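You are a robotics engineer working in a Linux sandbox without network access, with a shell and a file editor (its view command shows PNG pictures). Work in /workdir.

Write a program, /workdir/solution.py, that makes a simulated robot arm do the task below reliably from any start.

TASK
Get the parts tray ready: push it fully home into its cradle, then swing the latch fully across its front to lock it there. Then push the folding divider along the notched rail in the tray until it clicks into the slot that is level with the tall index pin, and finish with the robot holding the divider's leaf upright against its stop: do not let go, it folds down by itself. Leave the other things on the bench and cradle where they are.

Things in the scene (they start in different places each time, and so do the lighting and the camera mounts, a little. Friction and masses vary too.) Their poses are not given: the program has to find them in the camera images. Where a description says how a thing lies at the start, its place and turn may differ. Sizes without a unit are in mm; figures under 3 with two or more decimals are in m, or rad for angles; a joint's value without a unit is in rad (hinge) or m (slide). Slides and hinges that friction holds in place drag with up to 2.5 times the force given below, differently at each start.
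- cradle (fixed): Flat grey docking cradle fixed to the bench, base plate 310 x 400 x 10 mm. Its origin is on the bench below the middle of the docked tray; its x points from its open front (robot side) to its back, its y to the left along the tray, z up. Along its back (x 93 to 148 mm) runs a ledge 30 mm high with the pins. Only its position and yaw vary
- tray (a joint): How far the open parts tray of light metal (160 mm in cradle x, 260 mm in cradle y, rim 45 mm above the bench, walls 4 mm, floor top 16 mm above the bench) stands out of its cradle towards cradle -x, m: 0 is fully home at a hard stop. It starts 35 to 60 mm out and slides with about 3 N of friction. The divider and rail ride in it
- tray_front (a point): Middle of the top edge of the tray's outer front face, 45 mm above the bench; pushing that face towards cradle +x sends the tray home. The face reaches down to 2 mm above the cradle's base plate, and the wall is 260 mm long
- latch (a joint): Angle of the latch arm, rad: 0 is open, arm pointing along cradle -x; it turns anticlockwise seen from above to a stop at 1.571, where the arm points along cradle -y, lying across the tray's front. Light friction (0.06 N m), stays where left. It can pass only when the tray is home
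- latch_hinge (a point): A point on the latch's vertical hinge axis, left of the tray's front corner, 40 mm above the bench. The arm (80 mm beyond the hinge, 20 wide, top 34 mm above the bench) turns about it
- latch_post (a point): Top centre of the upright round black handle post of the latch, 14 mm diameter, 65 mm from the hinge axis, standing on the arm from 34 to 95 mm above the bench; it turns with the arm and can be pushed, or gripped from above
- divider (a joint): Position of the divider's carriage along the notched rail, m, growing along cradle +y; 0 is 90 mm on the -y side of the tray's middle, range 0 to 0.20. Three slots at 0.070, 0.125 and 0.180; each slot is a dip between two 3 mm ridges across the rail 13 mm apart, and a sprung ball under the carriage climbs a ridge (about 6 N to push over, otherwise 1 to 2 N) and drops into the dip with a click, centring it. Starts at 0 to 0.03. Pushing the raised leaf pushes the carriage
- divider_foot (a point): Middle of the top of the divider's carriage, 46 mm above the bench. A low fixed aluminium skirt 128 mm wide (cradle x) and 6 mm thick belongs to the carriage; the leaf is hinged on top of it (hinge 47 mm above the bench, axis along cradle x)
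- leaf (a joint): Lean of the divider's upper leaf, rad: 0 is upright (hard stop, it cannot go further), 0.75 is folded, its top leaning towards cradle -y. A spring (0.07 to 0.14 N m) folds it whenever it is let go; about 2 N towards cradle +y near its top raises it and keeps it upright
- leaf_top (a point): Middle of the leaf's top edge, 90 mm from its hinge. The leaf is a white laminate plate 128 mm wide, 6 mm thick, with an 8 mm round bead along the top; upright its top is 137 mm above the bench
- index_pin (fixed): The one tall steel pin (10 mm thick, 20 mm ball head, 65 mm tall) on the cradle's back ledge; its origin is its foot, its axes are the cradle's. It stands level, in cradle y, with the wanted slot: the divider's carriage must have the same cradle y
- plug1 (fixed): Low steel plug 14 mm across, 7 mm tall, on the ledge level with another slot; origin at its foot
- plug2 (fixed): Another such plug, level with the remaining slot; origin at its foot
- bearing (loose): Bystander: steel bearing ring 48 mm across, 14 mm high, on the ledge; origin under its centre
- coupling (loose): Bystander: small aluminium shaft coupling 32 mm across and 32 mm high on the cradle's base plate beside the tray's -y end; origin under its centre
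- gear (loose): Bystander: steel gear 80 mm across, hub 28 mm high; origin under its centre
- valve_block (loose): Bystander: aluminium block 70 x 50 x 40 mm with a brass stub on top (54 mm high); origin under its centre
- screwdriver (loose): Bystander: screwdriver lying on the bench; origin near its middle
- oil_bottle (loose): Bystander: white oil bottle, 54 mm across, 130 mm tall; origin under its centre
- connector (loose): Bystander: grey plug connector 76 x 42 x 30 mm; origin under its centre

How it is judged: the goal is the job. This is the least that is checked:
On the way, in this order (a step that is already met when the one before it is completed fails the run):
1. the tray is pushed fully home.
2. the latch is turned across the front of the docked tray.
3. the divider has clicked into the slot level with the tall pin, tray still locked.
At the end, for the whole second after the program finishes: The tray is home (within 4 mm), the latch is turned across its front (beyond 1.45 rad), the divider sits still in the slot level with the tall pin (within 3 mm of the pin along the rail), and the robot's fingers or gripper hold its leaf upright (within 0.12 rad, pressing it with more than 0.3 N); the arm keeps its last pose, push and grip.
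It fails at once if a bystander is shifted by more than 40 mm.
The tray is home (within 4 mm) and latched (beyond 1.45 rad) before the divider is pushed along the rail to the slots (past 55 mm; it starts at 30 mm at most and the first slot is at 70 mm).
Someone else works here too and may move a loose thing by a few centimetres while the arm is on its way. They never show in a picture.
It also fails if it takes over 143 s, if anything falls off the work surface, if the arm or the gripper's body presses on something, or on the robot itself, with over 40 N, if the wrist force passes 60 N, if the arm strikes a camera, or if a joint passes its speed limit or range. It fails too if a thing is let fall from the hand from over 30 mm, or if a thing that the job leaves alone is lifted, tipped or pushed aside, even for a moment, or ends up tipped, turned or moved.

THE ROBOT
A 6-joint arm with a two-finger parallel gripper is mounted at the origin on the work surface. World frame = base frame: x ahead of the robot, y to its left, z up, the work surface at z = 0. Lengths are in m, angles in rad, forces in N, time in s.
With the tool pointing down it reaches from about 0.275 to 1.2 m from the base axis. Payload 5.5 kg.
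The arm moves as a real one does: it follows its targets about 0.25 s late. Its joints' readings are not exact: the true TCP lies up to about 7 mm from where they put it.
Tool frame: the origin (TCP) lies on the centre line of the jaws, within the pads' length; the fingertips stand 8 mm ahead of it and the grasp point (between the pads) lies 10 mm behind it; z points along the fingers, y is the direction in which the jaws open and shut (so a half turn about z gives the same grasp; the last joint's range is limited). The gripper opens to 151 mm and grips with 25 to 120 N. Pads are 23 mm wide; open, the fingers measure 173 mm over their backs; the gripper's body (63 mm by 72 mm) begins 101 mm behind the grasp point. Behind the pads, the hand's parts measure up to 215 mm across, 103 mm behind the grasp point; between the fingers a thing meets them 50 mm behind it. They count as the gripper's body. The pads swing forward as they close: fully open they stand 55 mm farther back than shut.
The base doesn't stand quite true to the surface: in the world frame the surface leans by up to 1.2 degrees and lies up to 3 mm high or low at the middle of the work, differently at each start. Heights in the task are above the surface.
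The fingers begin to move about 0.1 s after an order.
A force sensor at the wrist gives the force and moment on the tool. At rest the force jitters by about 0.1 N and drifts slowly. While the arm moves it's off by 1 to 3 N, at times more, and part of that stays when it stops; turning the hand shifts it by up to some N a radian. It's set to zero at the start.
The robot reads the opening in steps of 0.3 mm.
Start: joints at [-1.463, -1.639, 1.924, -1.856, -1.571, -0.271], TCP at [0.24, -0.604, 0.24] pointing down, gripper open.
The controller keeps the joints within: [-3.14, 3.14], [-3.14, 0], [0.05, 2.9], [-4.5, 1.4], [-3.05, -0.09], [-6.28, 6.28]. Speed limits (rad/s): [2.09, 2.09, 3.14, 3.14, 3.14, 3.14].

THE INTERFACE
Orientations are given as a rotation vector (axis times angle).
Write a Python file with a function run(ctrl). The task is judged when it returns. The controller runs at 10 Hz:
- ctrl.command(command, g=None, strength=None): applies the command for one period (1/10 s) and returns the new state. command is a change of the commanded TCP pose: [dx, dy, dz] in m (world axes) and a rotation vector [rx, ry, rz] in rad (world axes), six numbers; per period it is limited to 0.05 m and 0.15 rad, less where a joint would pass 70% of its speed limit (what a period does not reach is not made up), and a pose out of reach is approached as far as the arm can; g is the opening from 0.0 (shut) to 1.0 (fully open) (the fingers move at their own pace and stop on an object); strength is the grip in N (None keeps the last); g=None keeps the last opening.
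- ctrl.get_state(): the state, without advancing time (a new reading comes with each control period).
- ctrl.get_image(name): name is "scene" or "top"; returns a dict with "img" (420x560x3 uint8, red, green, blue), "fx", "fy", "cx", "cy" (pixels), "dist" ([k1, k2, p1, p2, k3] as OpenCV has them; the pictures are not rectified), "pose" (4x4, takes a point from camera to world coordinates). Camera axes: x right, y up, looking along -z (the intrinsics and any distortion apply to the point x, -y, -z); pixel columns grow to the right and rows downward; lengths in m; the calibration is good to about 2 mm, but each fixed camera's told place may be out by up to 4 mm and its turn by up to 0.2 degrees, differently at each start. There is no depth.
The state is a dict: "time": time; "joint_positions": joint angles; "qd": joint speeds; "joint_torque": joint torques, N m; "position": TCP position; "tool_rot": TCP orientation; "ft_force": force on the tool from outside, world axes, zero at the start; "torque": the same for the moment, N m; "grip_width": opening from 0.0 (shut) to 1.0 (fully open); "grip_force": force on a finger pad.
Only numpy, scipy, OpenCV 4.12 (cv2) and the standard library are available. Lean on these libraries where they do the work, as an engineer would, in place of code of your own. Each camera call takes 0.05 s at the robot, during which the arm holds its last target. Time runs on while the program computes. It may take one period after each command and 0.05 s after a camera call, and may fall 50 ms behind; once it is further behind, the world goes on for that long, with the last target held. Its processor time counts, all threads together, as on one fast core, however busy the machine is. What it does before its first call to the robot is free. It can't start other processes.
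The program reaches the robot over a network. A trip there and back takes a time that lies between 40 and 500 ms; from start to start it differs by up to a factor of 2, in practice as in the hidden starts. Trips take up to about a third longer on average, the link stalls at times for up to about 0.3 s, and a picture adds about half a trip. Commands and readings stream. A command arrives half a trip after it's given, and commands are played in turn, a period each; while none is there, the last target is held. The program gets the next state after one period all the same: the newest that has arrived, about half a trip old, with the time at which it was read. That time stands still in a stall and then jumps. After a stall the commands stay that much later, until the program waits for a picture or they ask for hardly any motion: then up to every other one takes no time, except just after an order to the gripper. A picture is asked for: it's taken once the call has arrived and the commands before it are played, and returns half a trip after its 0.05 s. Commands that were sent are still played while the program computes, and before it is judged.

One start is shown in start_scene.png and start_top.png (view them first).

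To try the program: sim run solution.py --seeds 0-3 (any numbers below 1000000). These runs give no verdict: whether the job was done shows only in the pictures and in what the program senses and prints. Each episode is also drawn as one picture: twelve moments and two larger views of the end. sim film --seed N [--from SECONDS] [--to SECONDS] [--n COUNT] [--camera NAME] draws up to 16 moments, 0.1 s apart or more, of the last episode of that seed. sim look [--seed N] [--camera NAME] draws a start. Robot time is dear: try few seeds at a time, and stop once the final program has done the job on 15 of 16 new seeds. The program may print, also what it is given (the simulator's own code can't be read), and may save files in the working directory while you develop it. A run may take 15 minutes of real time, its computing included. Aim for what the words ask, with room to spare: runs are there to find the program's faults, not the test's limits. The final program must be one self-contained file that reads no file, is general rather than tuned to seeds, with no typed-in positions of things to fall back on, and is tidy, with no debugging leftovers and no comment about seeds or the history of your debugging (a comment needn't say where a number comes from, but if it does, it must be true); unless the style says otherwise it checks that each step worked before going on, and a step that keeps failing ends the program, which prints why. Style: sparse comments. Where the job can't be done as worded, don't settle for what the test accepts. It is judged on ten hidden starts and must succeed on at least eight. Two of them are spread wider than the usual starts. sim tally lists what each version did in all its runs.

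View /workdir/start_scene.png

View /workdir/start_top.png

```bash
cd /workdir; ls -la; sim --help; sim run --help; sim look --help; sim film --help; nproc; python3 -c "import cv2,scipy,numpy;print(cv2.__version__,scipy.__version__,numpy.__version__)"; python3 -c "import matplotlib"
```

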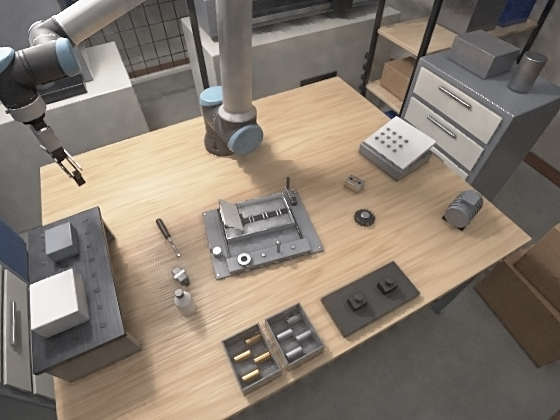

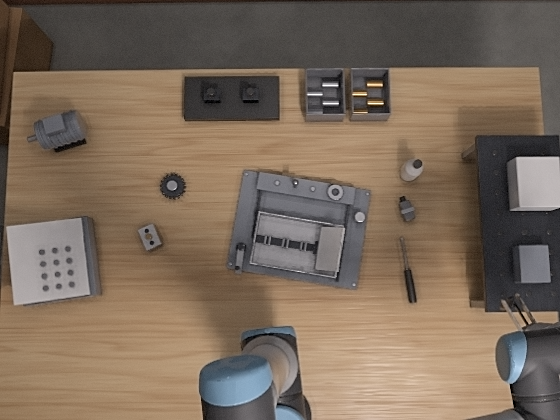

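```text
total 660
drwxr-xr-x  3 agent agent   4096 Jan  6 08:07 .
drwxr-xr-x 23 root  root    4096 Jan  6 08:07 ..
drwxr-xr-x  2 agent agent   4096 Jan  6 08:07 pics
-rw-r--r--  1 agent agent 347101 Jan  1  1970 start_scene.png
-rw-r--r--  1 agent agent 313591 Jan  1  1970 start_top.png
usage: sim [-h] {run,look,film,tally} ...

positional arguments:
  {run,look,film,tally}

options:
  -h, --help            show this help message and exit
usage: sim run [-h] [--seeds SEEDS] [--film] program

positional arguments:
  program

options:
  -h, --help     show this help message and exit
  --seeds SEEDS
  --film
usage: sim look [-h] [--seed SEED] [--camera CAMERA]

options:
  -h, --help       show this help message and exit
  --seed SEED
  --camera CAMERA
usage: sim film [-h] [--seed SEED] [--from START] [--to STOP] [--n N]
                [--camera CAMERA]

options:
  -h, --help       show this help message and exit
  --seed SEED
  --from START
  --to STOP
  --n N
  --camera CAMERA
4
4.12.0 1.16.1 2.3.5
Traceback (most recent call last):
  File "<string>", line 1, in <module>
    import matplotlib
ModuleNotFoundError: No module named 'matplotlib'
```

```bash
cd /workdir; mkdir -p data; cat > cap.py <<'E'
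import pickle, numpy as np, os, glob
def run(ctrl):
    s=ctrl.get_state()
    d={'s':s}
    for n in ('top','scene'):
        d[n]=[ctrl.get_image(n) for _ in range(3)]
    import time
    k=str(int(abs(d['top'][0]['pose'][0][3])*1e7))
    pickle.dump(d,open(f'data/cap_{k}.pkl','wb'))
    print(k,s)
    for n in ('top','scene'):
        print({a:b for a,b in d[n][0].items() if a!='img'})
    print(ctrl.get_state()['time'])
E
time sim run cap.py --seeds 0-3; ls data pics
```

```text
seed 0: ran (5.06 s)
  peaks (forces smoothed over 0.04 s; joint_speed as a share of its limit): {'wrist_N': 0.04, 'joint_speed': 0.0}
  printed:
    3345873 {'time': 0.0, 'joint_positions': array([-1.46301361, -1.63870734,  1.92422579, -1.8562949 , -1.57079998,
           -0.27103523]), 'qd': array([ 4.35626612e-04, -5.29215082e-04, -7.23553418e-04, -6.76879288e-04,
           -7.96698187e-04, -4.81065693e-05]), 'joint_torque': array([-3.76412821e-01, -3.97374200e+01, -4.72338484e+01, -4.56606890e+00,
           -7.13816460e-03,  9.89538367e-03]), 'position': array([ 0.24036022, -0.60392625,  0.23999764]), 'tool_rot': array([-2.59995153e+00,  1.76345573e+00,  2.45735457e-05]), 'ft_force': array([0., 0., 0.]), 'torque': array([-3.72108151e-05, -5.23568056e-04,  3.16711762e-04]), 'grip_force': 0.0, 'grip_width': 0.9990716180371354}
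    {'fx': 570.7711528415012, 'fy': 570.7711528415012, 'cx': 275.1619377659654, 'cy': 215.40648758554474, 'dist': array([-0.02743719,  0.        ,  0.        ,  0.        ,  0.        ]), 'pose': array([[-0.00589825,  0.98820806, -0.15300342,  0.33458737],
           [-0.99992959, -0.00740396, -0.00927313, -0.03948072],
           [-0.01029661,  0.15293795,  0.98818215,  1.74041541],
           [ 0.        ,  0.        ,  0.        ,  1.        ]])}
    {'fx': 322.4813693249859, 'fy': 322.4813693249859, 'cx': 274.44051048440065, 'cy': 212.3533439921478, 'dist': array([-0.05754221,  0.        ,  0.        ,  0.        ,  0.        ]), 'pose': array([[ 0.45917572, -0.72193006,  0.51766268,  1.19292947],
           [ 0.88826278,  0.36517237, -0.27863664, -0.34033365],
           [ 0.01212006,  0.58776367,  0.80894189,  1.05012209],
           [ 0.        ,  0.        ,  0.        ,  1.        ]])}
    3.575
seed 1: ran (4.42 s)
  peaks (forces smoothed over 0.04 s; joint_speed as a share of its limit): {'wrist_N': 0.04, 'joint_speed': 0.0}
  printed:
    3472746 {'time': 0.0, 'joint_positions': array([-1.46299709, -1.63869227,  1.92420311, -1.85631125, -1.57079524,
           -0.27099169]), 'qd': array([-4.82227520e-04,  5.64623585e-04, -1.67560936e-03, -5.70337261e-06,
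            9.12774912e-04,  9.32334328e-04]), 'joint_torque': array([ 6.96149670e-01, -4.06227327e+01, -4.70527058e+01, -4.52963493e+00,
            7.47373816e-02,  2.28436749e-02]), 'position': array([ 0.24037417, -0.60394179,  0.2400053 ]), 'tool_rot': array([ 2.59993630e+00, -1.76349668e+00,  5.45092408e-06]), 'ft_force': array([0., 0., 0.]), 'torque': array([0.00606845, 0.0040454 , 0.00228666]), 'grip_force': 0.0, 'grip_width': 0.9990716180371354}
    {'fx': 570.7711528415012, 'fy': 570.7711528415012, 'cx': 275.1619377659654, 'cy': 215.40648758554474, 'dist': array([-0.02743719,  0.        ,  0.        ,  0.        ,  0.        ]), 'pose': array([[-2.03900452e-02,  9.89731380e-01, -1.41478061e-01,
             3.47274672e-01],
           [-9.99791143e-01, -2.03807934e-02,  1.51455179e-03,
            -8.67403430e-03],
           [-1.38443570e-03,  1.41479394e-01,  9.89940233e-01,
             1.76516322e+00],
           [ 0.00000000e+00,  0.00000000e+00,  0.00000000e+00,
             1.00000000e+00]])}
    {'fx': 322.4813693249859, 'fy': 322.4813693249859, 'cx': 274.44051048440065, 'cy': 212.3533439921478, 'dist': array([-0.05754221,  0.        ,  0.        ,  0.        ,  0.        ]), 'pose': array([[ 0.48865222, -0.68531622,  0.5399636 ,  1.21163682],
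           [ 0.87246509,  0.38727362, -0.29803325, -0.35176987],
           [-0.00486663,  0.616734  ,  0.78715659,  1.00630875],
           [ 0.        ,  0.        ,  0.        ,  1.        ]])}
    2.9667
seed 2: ran (3.96 s)
  peaks (forces smoothed over 0.04 s; joint_speed as a share of its limit): {'wrist_N': 0.04, 'joint_speed': 0.0}
  printed:
    3213643 {'time': 0.0, 'joint_positions': array([-1.46297499, -1.63869171,  1.92421365, -1.85629651, -1.5708131 ,
           -0.27097866]), 'qd': array([-0.00040908, -0.00057371,  0.00019584,  0.00105265, -0.00025942,
           -0.00086202]), 'joint_torque': array([-6.22593416e-01, -3.96005952e+01, -4.72694723e+01, -4.57373891e+00,
           -1.76163132e-02, -1.77118602e-02]), 'position': array([ 0.24037932, -0.60392573,  0.23999615]), 'tool_rot': array([-2.59994155e+00,  1.76348302e+00,  4.21995472e-05]), 'ft_force': array([0., 0., 0.]), 'torque': array([-9.31576154e-05,  8.81613420e-04,  6.64818907e-04]), 'grip_force': 0.0, 'grip_width': 0.9990716180371354}
    {'fx': 570.7711528415012, 'fy': 570.7711528415012, 'cx': 275.1619377659654, 'cy': 215.40648758554474, 'dist': array([-0.02743719,  0.        ,  0.        ,  0.        ,  0.        ]), 'pose': array([[ 0.01232306,  0.98720244, -0.15899525,  0.32136437],
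           [-0.99990538,  0.01313818,  0.00407654, -0.01767043],
           [ 0.00611328,  0.15892997,  0.98727093,  1.76438096],
           [ 0.        ,  0.        ,  0.        ,  1.        ]])}
    {'fx': 322.4813693249859, 'fy': 322.4813693249859, 'cx': 274.44051048440065, 'cy': 212.3533439921478, 'dist': array([-0.05754221,  0.        ,  0.        ,  0.        ,  0.        ]), 'pose': array([[ 0.45407012, -0.72059838,  0.52398311,  1.20825455],
           [ 0.89096475,  0.36821156, -0.26571049, -0.33707675],
           [-0.00146609,  0.58750168,  0.80922162,  1.03527303],
           [ 0.        ,  0.        ,  0.        ,  1.        ]])}
    2.5333
seed 3: ran (4.63 s)
  peaks (forces smoothed over 0.04 s; joint_speed as a share of its limit): {'wrist_N': 0.03, 'joint_speed': 0.0}
  printed:
    3069190 {'time': 0.0, 'joint_positions': array([-1.46299087, -1.63869467,  1.92419714, -1.85629857, -1.57077314,
           -0.27100049]), 'qd': array([-0.00055912,  0.0005257 , -0.00025463,  0.00107892, -0.00044862,
           -0.00085344]), 'joint_torque': array([-9.35242275e-01, -4.04466390e+01, -4.71134421e+01, -4.51513151e+00,
           -5.43790039e-02, -3.48034390e-03]), 'position': array([ 0.24038634, -0.60393756,  0.24000927]), 'tool_rot': array([-2.59993897e+00,  1.76346998e+00, -2.75386867e-05]), 'ft_force': array([0., 0., 0.]), 'torque': array([-0.00477735,  0.00074827,  0.0036419 ]), 'grip_force': 0.0, 'grip_width': 0.9990716180371354}
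    {'fx': 570.7711528415012, 'fy': 570.7711528415012, 'cx': 275.1619377659654, 'cy': 215.40648758554474, 'dist': array([-0.02743719,  0.        ,  0.        ,  0.        ,  0.        ]), 'pose': array([[ 0.02327526,  0.98763408, -0.15503932,  0.30691907],
           [-0.99968673,  0.02156493, -0.01270454, -0.01944198],
           [-0.00920403,  0.15528645,  0.98782661,  1.75739732],
           [ 0.        ,  0.        ,  0.        ,  1.        ]])}
    {'fx': 322.4813693249859, 'fy': 322.4813693249859, 'cx': 274.44051048440065, 'cy': 212.3533439921478, 'dist': array([-0.05754221,  0.        ,  0.        ,  0.        ,  0.        ]), 'pose': array([[ 0.46034925, -0.72888771,  0.50675563,  1.19035181],
           [ 0.88768104,  0.37149065, -0.27206079, -0.34598057],
           [ 0.01004679,  0.57508034,  0.81803524,  1.04814112],
           [ 0.        ,  0.        ,  0.        ,  1.        ]])}
    3.1417
4 run
data:
cap_3069190.pkl
cap_3213643.pkl
cap_3345873.pkl
cap_3472746.pkl

pics:

real	0m17.393s
user	0m0.035s
sys	0m0.019s
```

```bash
cd /workdir; cat > vz.py <<'E'
import pickle,glob,numpy as np,cv2
def proj(c,P):
    T=np.linalg.inv(c['pose']);p=P@T[:3,:3].T+T[:3,3]
    x=p[...,0]/-p[...,2];y=p[...,1]/p[...,2]
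    r=x*x+y*y;k=1+c['dist'][0]*r
    return np.stack([c['fx']*x*k+c['cx'],c['fy']*y*k+c['cy']],-1)
E
cat > v1.py <<'E'
from vz import *
for i,k in enumerate(['3345873','3472746','3213643','3069190']):
    d=pickle.load(open(f'data/cap_{k}.pkl','rb'))
    out=[]
    for n in ('top','scene'):
        ims=np.array([c['img'] for c in d[n]],float)
        print(n,ims.std(0).mean())
        im=ims.mean(0)
        u,v=proj(d[n][0],np.array([.6,0,0.])).astype(int)
        cr=im[v-80:v+80,u-95:u+95]
        out.append(cv2.resize(cr,None,fx=5,fy=5,interpolation=cv2.INTER_CUBIC))
    cv2.imwrite(f'pics/c{i}.png',np.hstack(out)[...,::-1].clip(0,255).astype(np.uint8))
E
python3 v1.py
```

View /workdir/pics/c0.png

View /workdir/pics/c1.png

View /workdir/pics/c2.png

View /workdir/pics/c3.png

```text
top 1.4169377360050464
scene 1.113855955118478
top 1.5019684442193044
scene 1.1790313982986722
top 1.5035540011904651
scene 1.1056195617731932
top 1.4946935289760275
scene 1.0521204440763774
```

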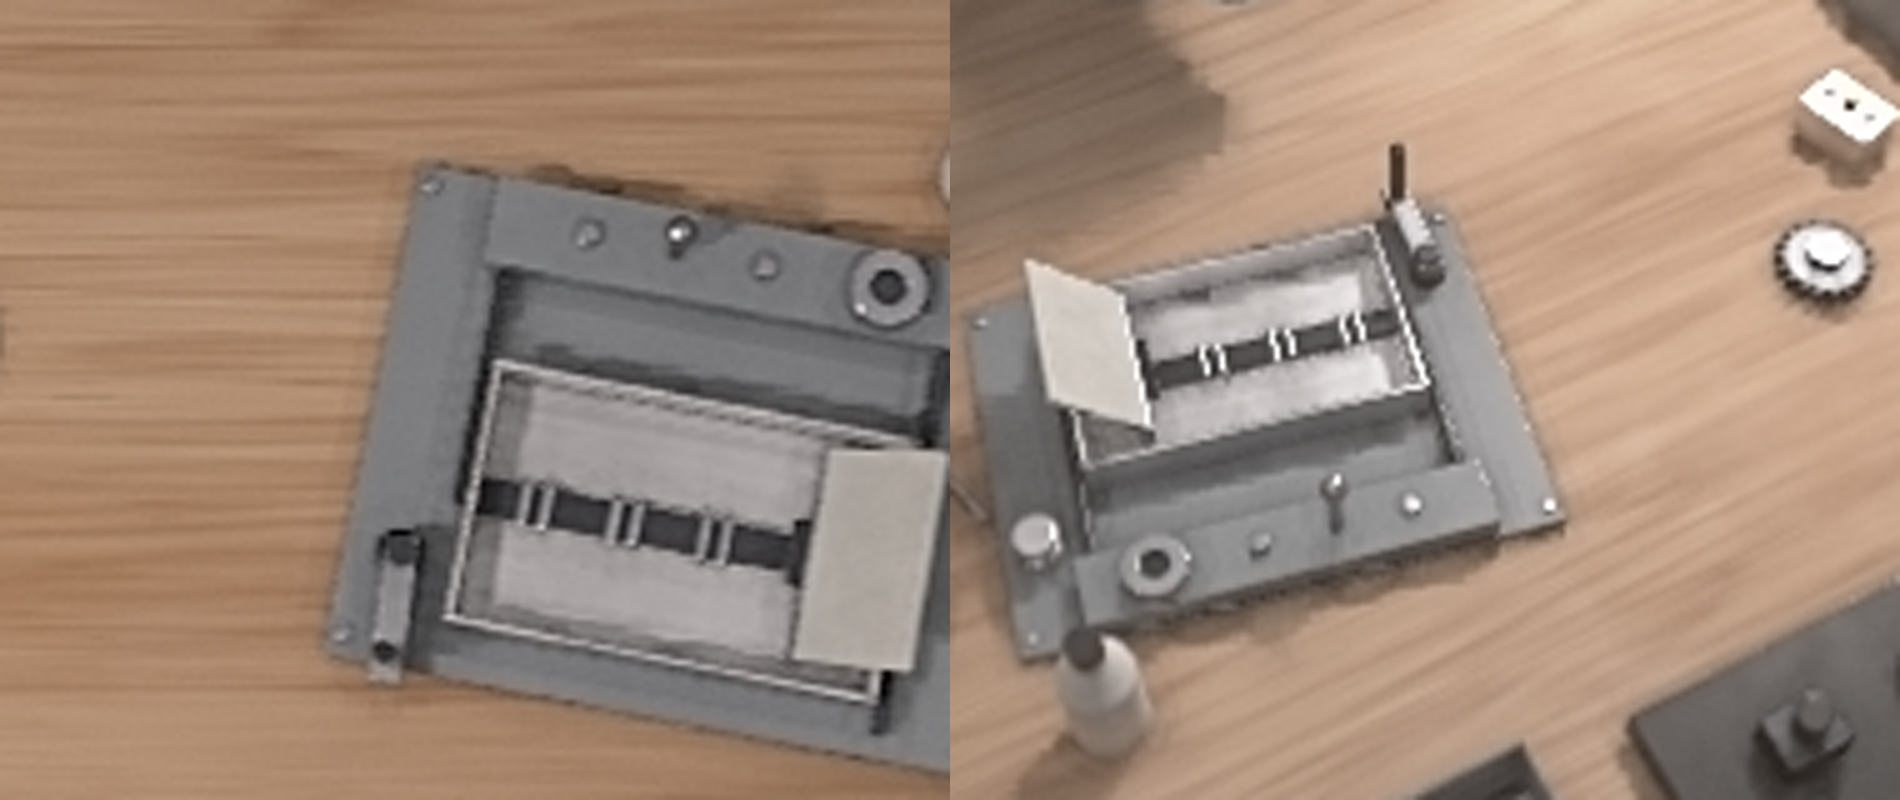

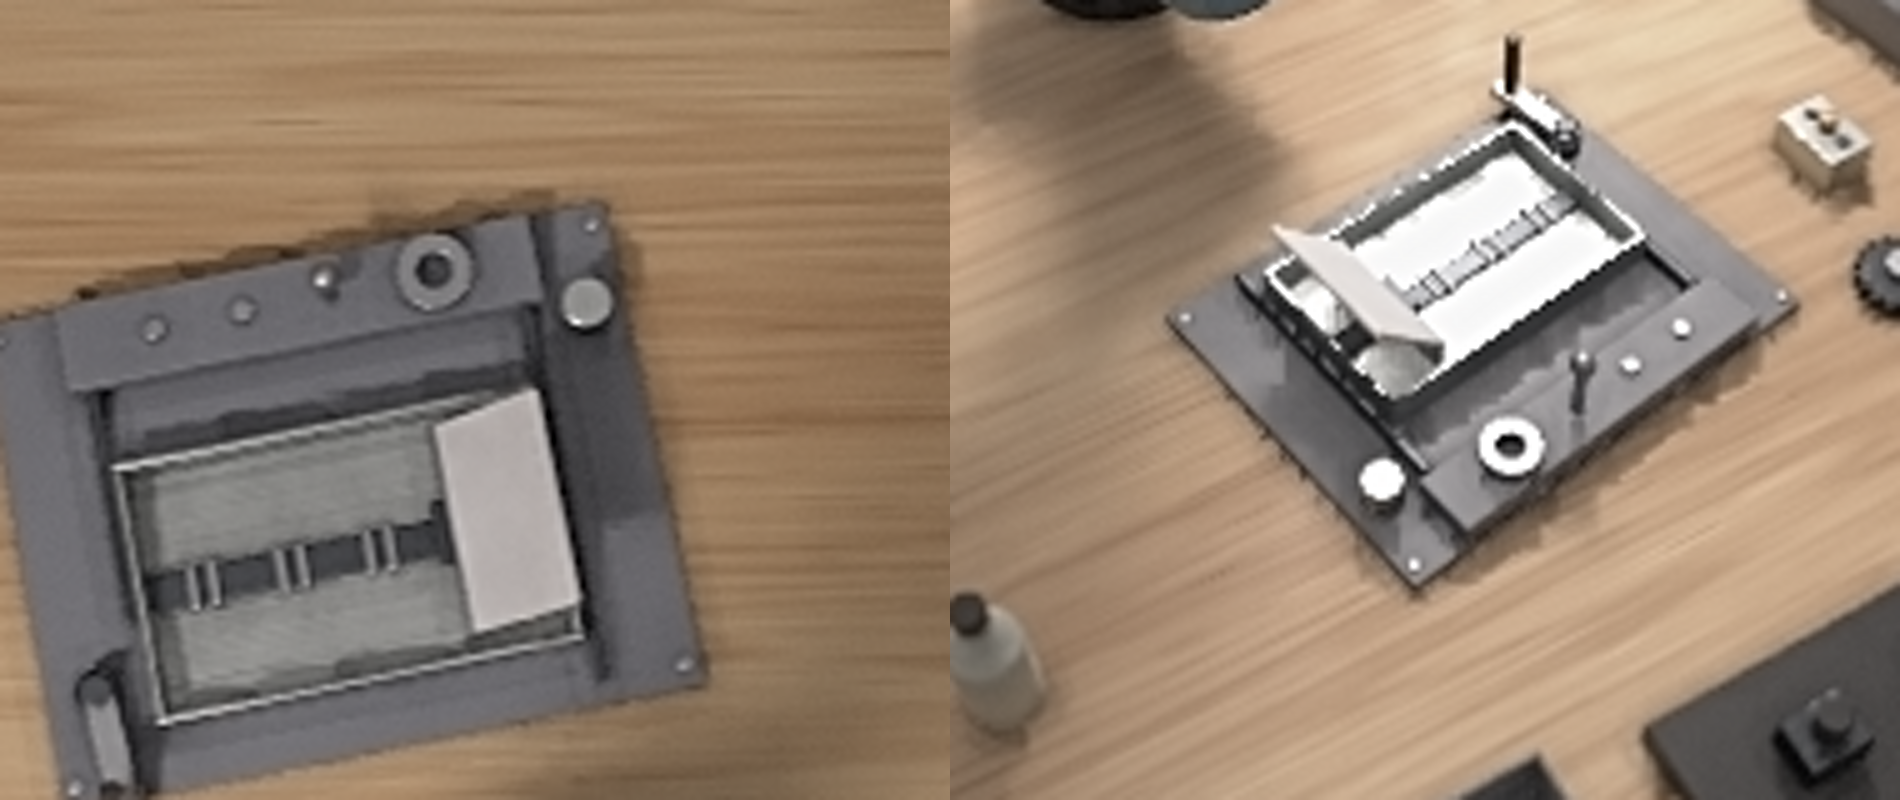

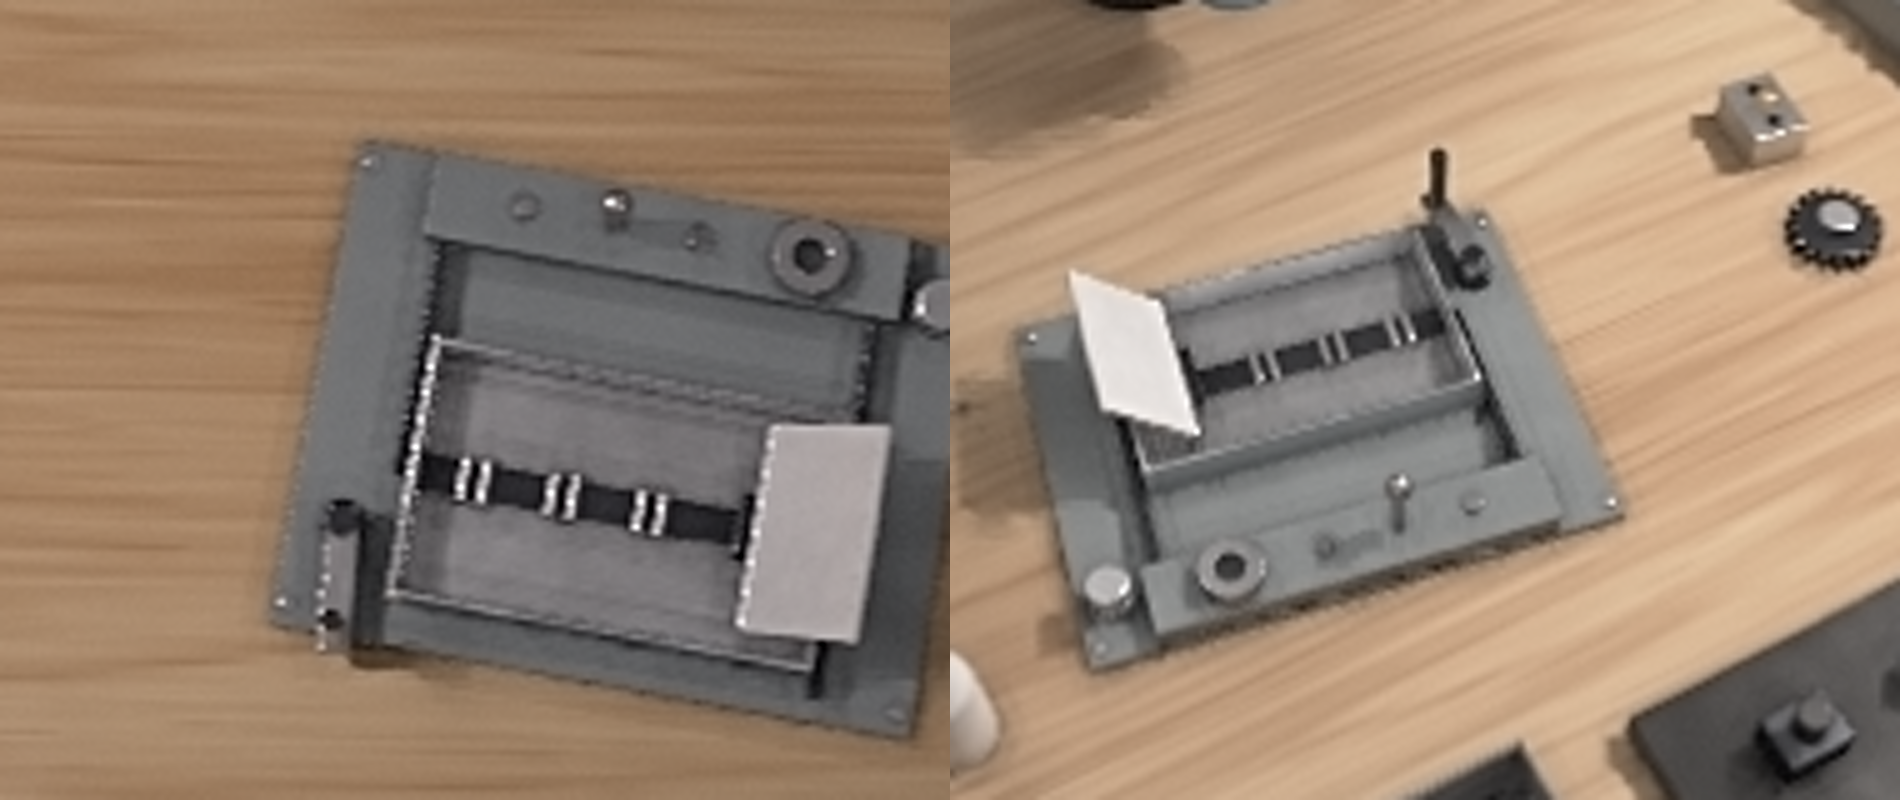

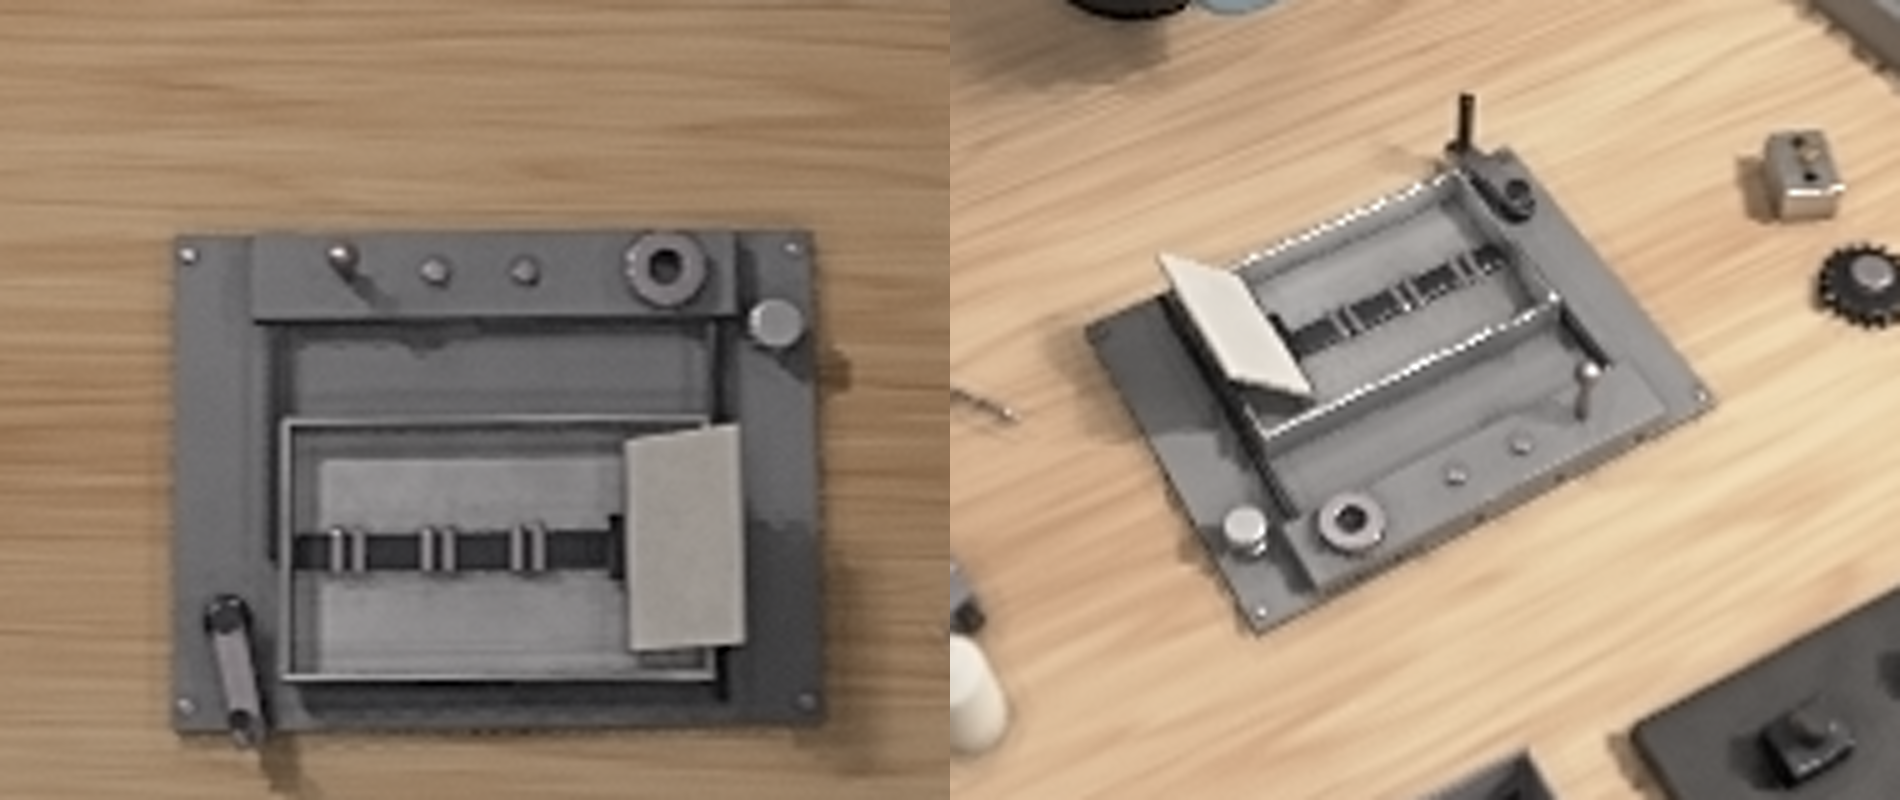

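```bash
cd /workdir; cat > cap.py <<'E'
import pickle
def run(ctrl):
    d={n:[ctrl.get_image(n)] for n in ('top','scene')}
    k=str(int(abs(d['top'][0]['pose'][0][3])*1e7))
    pickle.dump(d,open(f'data/cap_{k}.pkl','wb'))
    print('KEY',k)
E
sim run cap.py --seeds 4-23 > cap.log; python3 - <<'E'
import re,os
t=open('cap.log').read()
m=[(0,'3345873'),(1,'3472746'),(2,'3213643'),(3,'3069190')]+[(int(a),b) for a,b in re.findall(r'seed (\d+):.*?KEY (\d+)',t,re.S)]
for s,k in m: os.rename(f'data/cap_{k}.pkl',f'data/s{s}.pkl')
E
cat > v2.py <<'E'
from vz import *
o=[];o2=[]
for s in range(24):
    d=pickle.load(open(f'data/s{s}.pkl','rb'))
    o.append(d['top'][0]['img'][90:370,140:460]);o2.append(d['scene'][0]['img'][110:350,110:430])
for n,q in(('t',o),('s',o2)):
    cv2.imwrite(f'pics/all_{n}.png',np.vstack([np.hstack(q[i*6:i*6+6]) for i in range(4)])[...,::-1])
E
python3 v2.py
```

View /workdir/pics/all_t.png

View /workdir/pics/all_s.png

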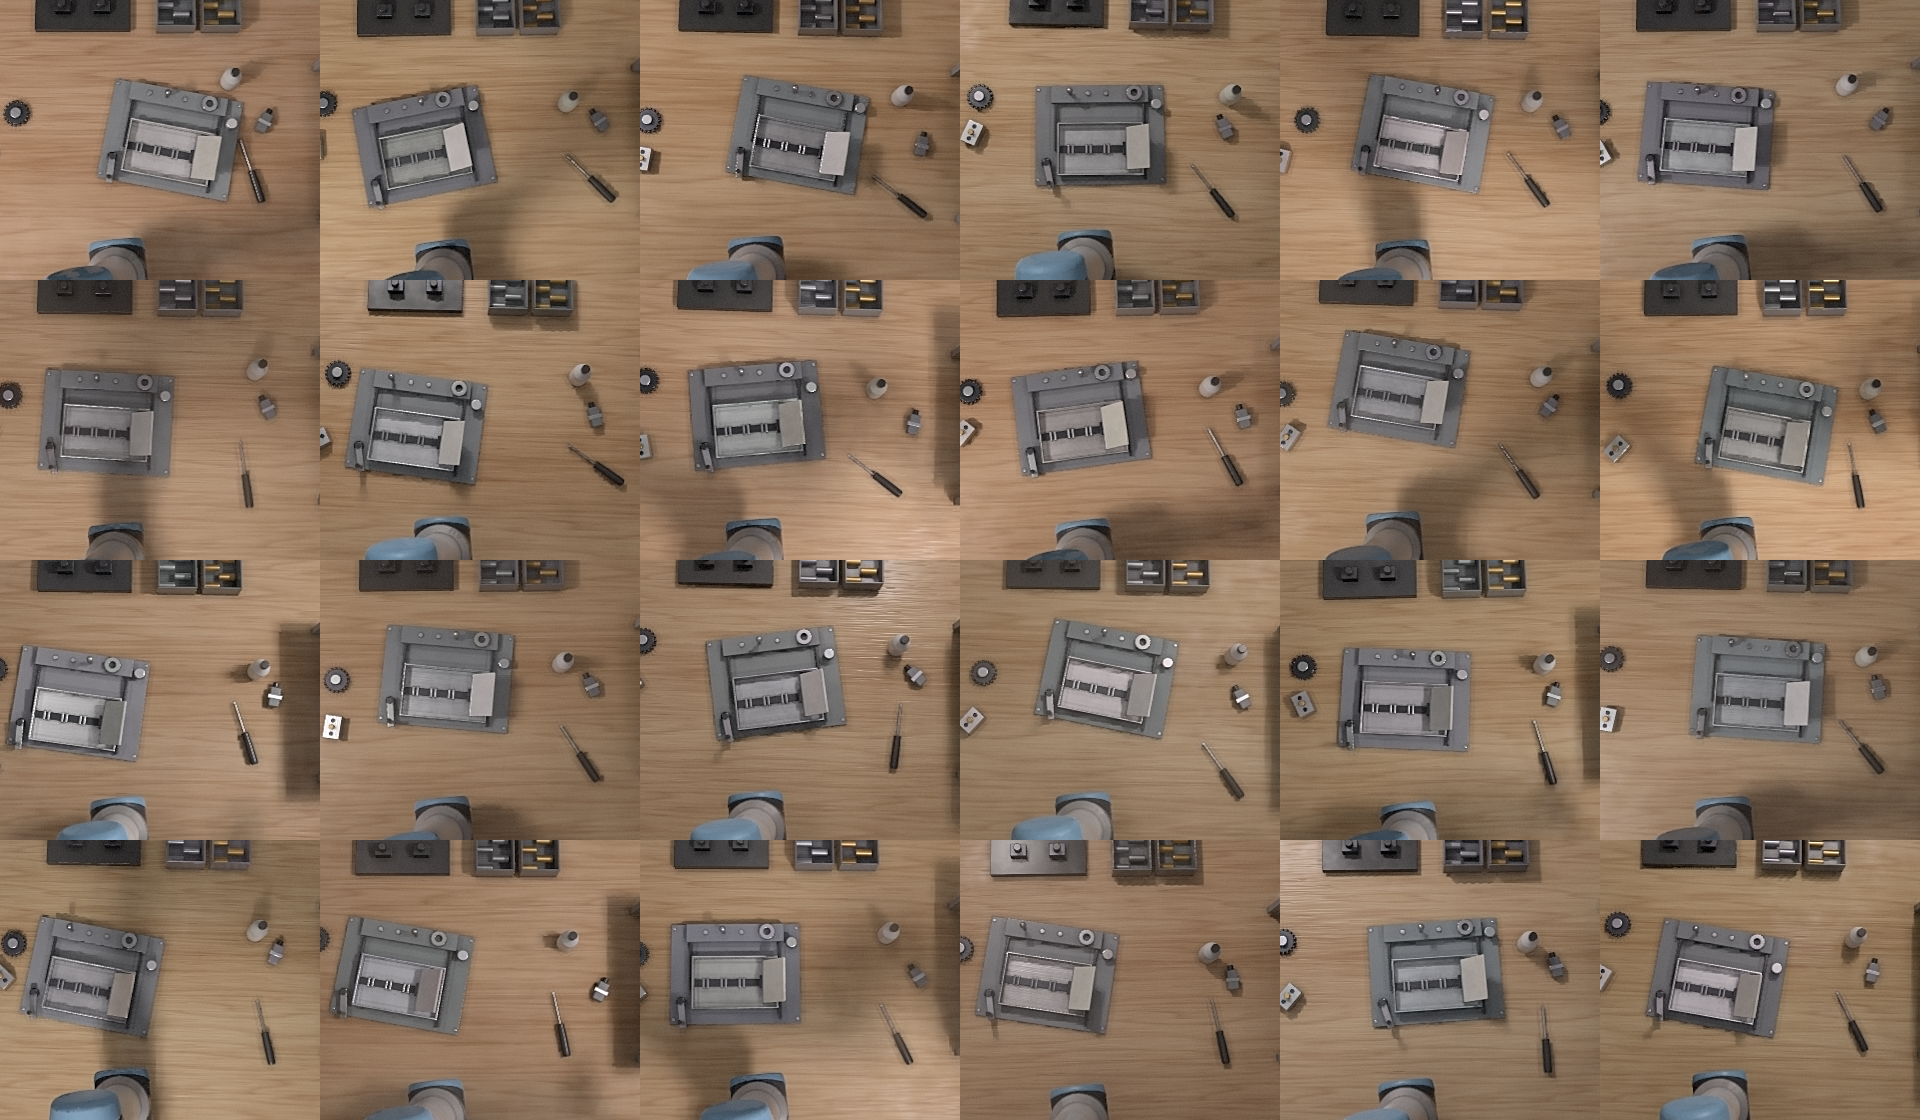

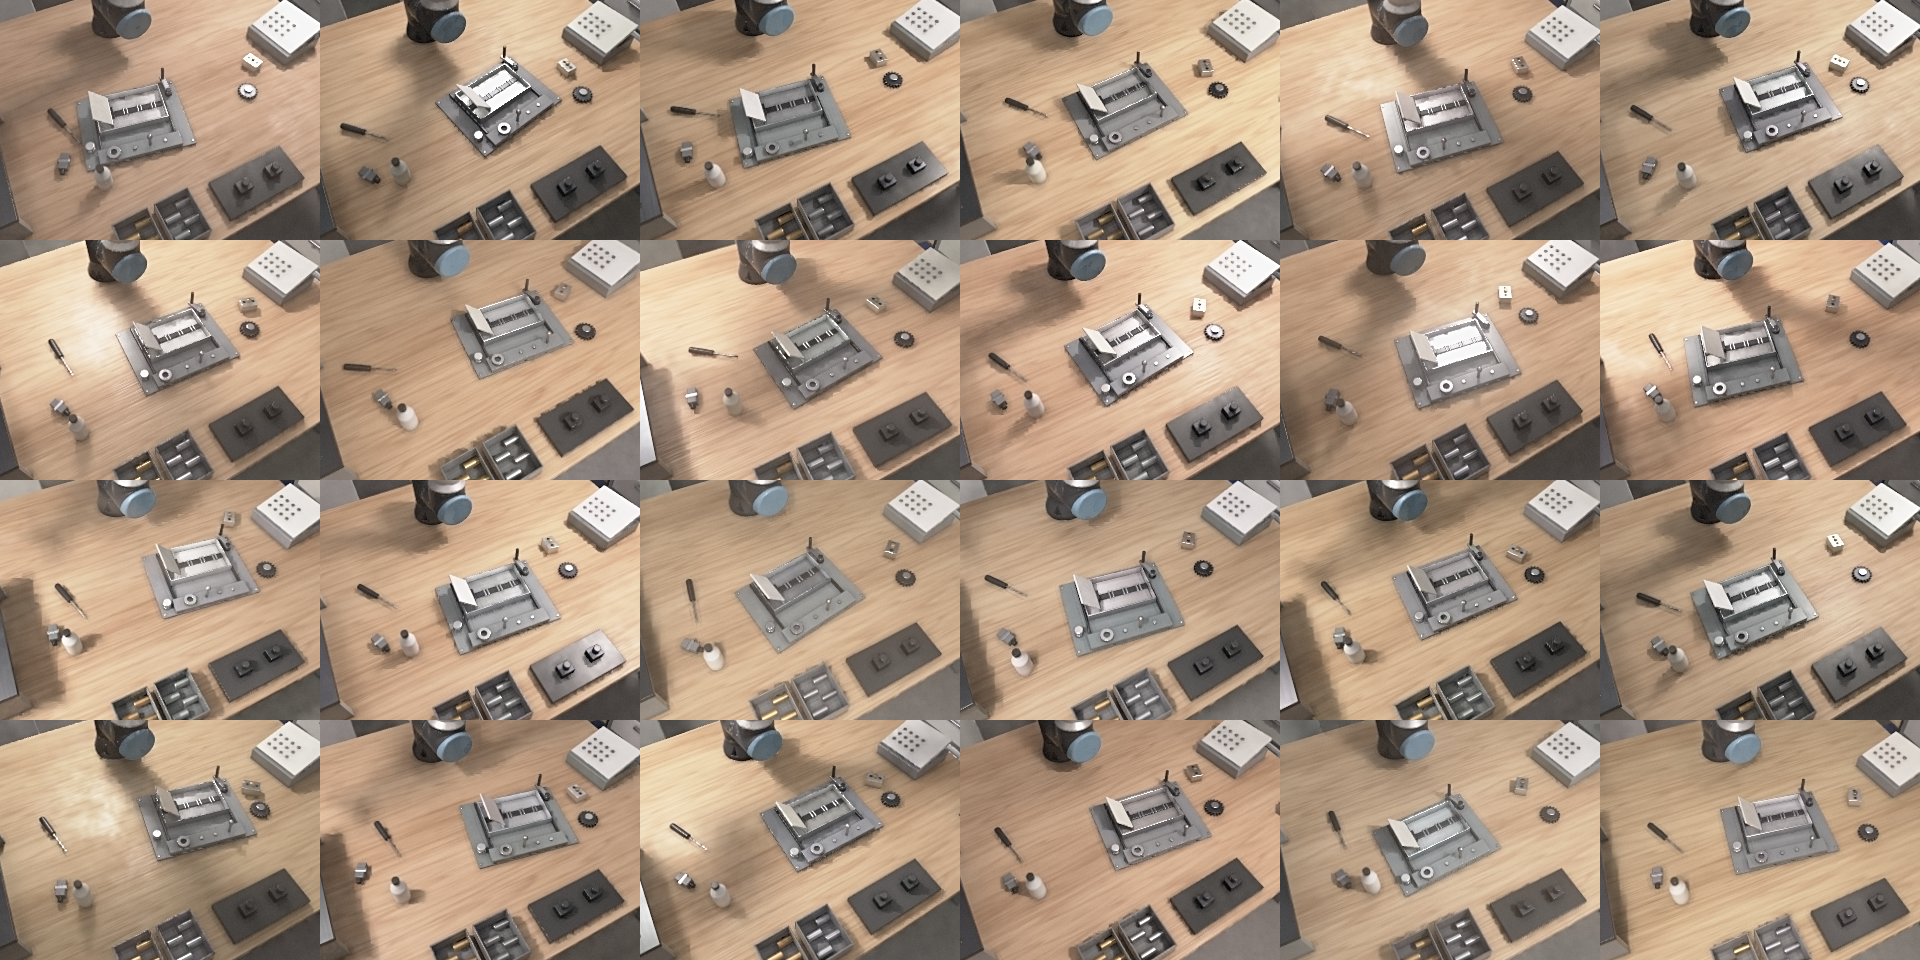

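```bash
cd /workdir; cat > vis0.py <<'E'
import pickle,numpy as np,cv2
from scipy.ndimage import map_coordinates, gaussian_filter1d
from scipy.optimize import least_squares
from vz import proj
PX=(-.160,.150);PY=.2
def tow(p,P,z=0):
    c,s=np.cos(p[2]),np.sin(p[2])
    return P@np.array([[c,s,0],[-s,c,0],[0,0,1]])+[p[0],p[1],z]
def samp(im,uv): return map_coordinates(im,[uv[...,1],uv[...,0]],order=1,mode='nearest')
def warm(img):
    f=img.astype(np.float32);return (f[...,0]-f[...,2])/(f.sum(2)+10)
def coarse(c):
    g=np.stack(np.meshgrid(np.arange(.2,1.1,.004),np.arange(-.6,.6,.004),[.01],indexing='ij'),-1)[:,:,0]
    w=samp(warm(c['img']),proj(c,g));m=(w<np.median(w)*.5).astype(np.float32)
    best=(-9,)
    u,v=np.meshgrid(np.arange(-65,66)*.004,np.arange(-65,66)*.004,indexing='ij')
    for yaw in np.arange(-.7,.7,.035):
        x=u*np.cos(yaw)+v*np.sin(yaw);y=-u*np.sin(yaw)+v*np.cos(yaw)
        d=np.maximum(np.maximum(PX[0]-x,x-PX[1]),abs(y)-PY)
        a=d<0;b=(d>0)&(d<.025)
        r=cv2.filter2D(m,-1,(a/a.sum()-b/b.sum()).astype(np.float32))
        i=np.unravel_index(r.argmax(),r.shape)
        best=max(best,(r[i],*g[i][:2],yaw))
    return np.array(best[1:]),best[0]
def fit(c,p):
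    W=warm(c['img'])
    t=np.linspace(.04,.96,50)
    cs=np.array([[PX[0],-PY],[PX[1],-PY],[PX[1],PY],[PX[0],PY]])
    for span in(.02,.012):
        P=[];N=[]
        for i in range(4):
            a,b=cs[i],cs[(i+1)%4];d=(b-a)/np.linalg.norm(b-a);n=np.array([d[1],-d[0],0])
            facing=(c['pose'][:3,3]-tow(p,np.r_[a,0]))@(tow(p,n)-tow(p,0*n))>0
            P.append(np.c_[a+t[:,None]*(b-a),np.full(50,0 if facing else .01)]);N.append(np.tile(n,(50,1)))
        P=np.vstack(P);N=np.vstack(N);s=np.arange(-span,span,.0004)
        pr=samp(W,proj(c,tow(p,P[:,None]+s[:,None]*N[:,None])))
        g=gaussian_filter1d(pr,5,axis=1,order=1);k=g.argmax(1)
        E=tow(p,P+s[k][:,None]*N)
        def res(q):
            return ((E-tow(q,P))*(tow(q,N)-tow(q,0*N))).sum(1)
        p=least_squares(res,p,loss='cauchy',f_scale=.001).x
    return p,res(p).reshape(4,50)
def rect(c,p,z,r=.0005):
    g=np.stack(np.meshgrid(np.arange(.18,-.22,-r),np.arange(.22,-.22,-r),[z],indexing='ij'),-1)[:,:,0]
    uv=proj(c,tow(p,g)).astype(np.float32)
    return cv2.remap(c['img'],uv[...,0],uv[...,1],cv2.INTER_CUBIC)
if __name__=='__main__':
    np.set_printoptions(precision=1,suppress=True,linewidth=200)
    out={}
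    for s in range(24):
        d=pickle.load(open(f'data/s{s}.pkl','rb'));t=d['top'][0];sc=d['scene'][0]
        p0,q=coarse(t);p,r=fit(t,p0);p2,r2=fit(sc,p)
        print(s,round(q,2),p*1e3,(p2-p)*1e3,np.median(r,1)*1e3,np.median(r2,1)*1e3,np.median(abs(r))*1e3)
        out[s]=(t,p,sc,p2)
    pickle.dump(out,open('data/fits.pkl','wb'))
    for z in (.03,.045):
        a=np.mean([rect(t,p,z) for t,p,_,_ in out.values()],0);b=np.mean([rect(t,p,z) for _,_,t,p in out.values()],0)
        im=np.hstack([a,b]).clip(0,255).astype(np.uint8)[...,::-1].copy()
        for x in np.arange(-200,181,20):
            cv2.putText(im,str(x),(0,int((180-x)*2)+4),0,.4,(255,0,0));cv2.line(im,(35,int((180-x)*2)),(45,int((180-x)*2)),(255,0,0))
        for y in np.arange(-200,201,20):
            cv2.putText(im,str(y),(int((220-y)*2)-12,12),0,.35,(255,0,0));cv2.line(im,(int((220-y)*2),15),(int((220-y)*2),25),(255,0,0))
        cv2.imwrite(f'pics/mean{int(z*1e3)}.png',im)
E
python3 vis0.py
```

View /workdir/pics/mean30.png

```text
0 0.95 [ 566.8 -131.3 -196.6] [-10.6   0.6   0.3] [-0.4  0.4 -0.4  0.1] [ 0.7 -8.   0.8 -0.4] 0.4675669744413072
1 0.97 [546.3  87.7 178.4] [  1.  -12.8   4.5] [-4.2 -1.6 -0.4 -0.4] [-8.6 -3.6 -0.4 -5.9] 1.1840679478655673
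2 0.98 [ 585.2  -96.2 -163.7] [-12.1   4.5  12.1] [-0.4 -1.2 -0.4 -0.8] [-2.6 -3.7 -1.2 -1.8] 0.806592336299803
3 0.98 [560.7 -12.   51.5] [-6.6 -3.7 -9. ] [-2.7 -2.8 -0.8 -0.4] [-8.8 -0.9 -0.4 -6.3] 1.6453385608845061
4 0.97 [ 592.7  -25.8 -172. ] [-17.5  -1.4  11.5] [-0.9 -0.  -1.1  0. ] [-0.5  1.7 -0.7  1.5] 0.8143219454474773
5 0.96 [571.8  66.4 -86. ] [ 1.6 -0.9 -1.3] [-2.7 -3.3 -1.  -0.5] [-1.  -8.6 -2.2 -0.2] 1.6949053345015446
6 0.96 [560.2  62.9 -52.3] [-4.3  1.5  5.6] [-3.  -0.6 -0.5 -0.4] [-5.6 -3.4 -0.5 -7.2] 1.1804604184924308
7 0.96 [ 545.6  118.4 -110.9] [-13.4   8.4   2.1] [-1.  -0.3 -0.8  0.1] [-0.7 -0.7 -2.9 -2.8] 0.869299658080405
8 0.96 [576.   24.8 119.1] [ -3.    5.3 -12.7] [-3.  -1.3 -0.6 -0.3] [-0.3 -1.7 -7.9 -1.9] 1.1992847317446338
9 0.98 [581.3  31.2 114.4] [-15.9   0.1   2.9] [-1.1 -2.4 -1.1 -0.8] [-4.4 -0.2 -0.5 -6.9] 1.3039674357165385
10 0.97 [ 638.9   28.8 -139.1] [-1.8  4.1 -5.1] [-0.9 -0.8 -3.1 -0.4] [-1.1 -2.2 -1.4 -2.5] 1.1948738145991782
11 0.97 [ 544.9 -101.1 -182.1] [-4.9  2.7 -9.4] [-3.6 -1.2 -0.8 -0.8] [-0.4 -0.5 -5.2 -3.1] 1.2143849466740155
12 0.97 [ 551.8  152.3 -129.3] [-1.9 -1.5 -5.4] [-0.5 -0.6 -0.4 -0.4] [-0.5 -0.7 -5.1 -2.1] 0.46912046824440046
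13 0.98 [632.5  19.5 -94.7] [-14.9  -4.2   1.7] [-0.1 -1.9 -0.3 -0.7] [-2.4 -4.1 -0.8 -3.3] 0.7347402404386726
14 0.98 [595.5 -20.5 143.8] [-5.9  2.3 -0.2] [-1.2 -0.7 -1.2 -0.9] [-0.2 -1.  -6.3 -3.9] 1.1759211148837825
15 0.96 [ 619.3  -33.4 -180.8] [-3.2 -3.4 15.7] [-0.9 -1.6 -2.  -0.7] [-3.3 -0.5 -1.1 -7.5] 1.2732620989397945
16 0.97 [575.7  28.  -62.5] [-3.   5.8 16. ] [-0.4 -1.2 -0.4 -0.5] [-4.5 -0.2 -1.3 -4.7] 0.4871650160521108
17 0.95 [586.5 -61.9 -52.7] [ 2.4 -6.   8.1] [-0.5 -0.4 -0.7 -0.2] [-0.4 -3.8 -0.4 -6.8] 0.45824260739694367
18 0.96 [ 549.7  133.9 -169.4] [-3.8  2.4  5.6] [-0.9 -0.  -1.5 -0.2] [-0.7 -3.3 -4.5 -2.2] 0.8986004637328378
19 0.98 [ 591.6  138.8 -171.7] [-18.7   1.6   5. ] [-0.8 -0.7 -0.4 -0.4] [-1.3 -2.2 -1.3 -9.5] 0.6723318129541671
20 0.96 [569.6  89.1   9.3] [-4.8 -1.8  8.2] [-0.8  0.5 -0.8  0.5] [-7.3 -0.6 -0.3 -6.9] 0.7697740698917467
21 0.96 [ 597.7  118.5 -166.2] [-2.7 -6.9 -2.2] [-1.1 -0.6 -1.  -0.5] [-5.7 -7.9 -0.5 -0.4] 0.8902903393158412
22 0.96 [585.5 -62.3  63. ] [1.7 0.9 3.1] [-1.8 -1.1 -0.7 -0.4] [-5.7 -7.9 -0.4 -0.5] 1.0566622927103406
23 0.97 [ 552.5   38.1 -160.1] [-10.1  -0.5   4.5] [-0.5 -1.1 -2.3 -0.9] [-6.  -0.3 -1.3 -3.2] 1.3084416054040944
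```

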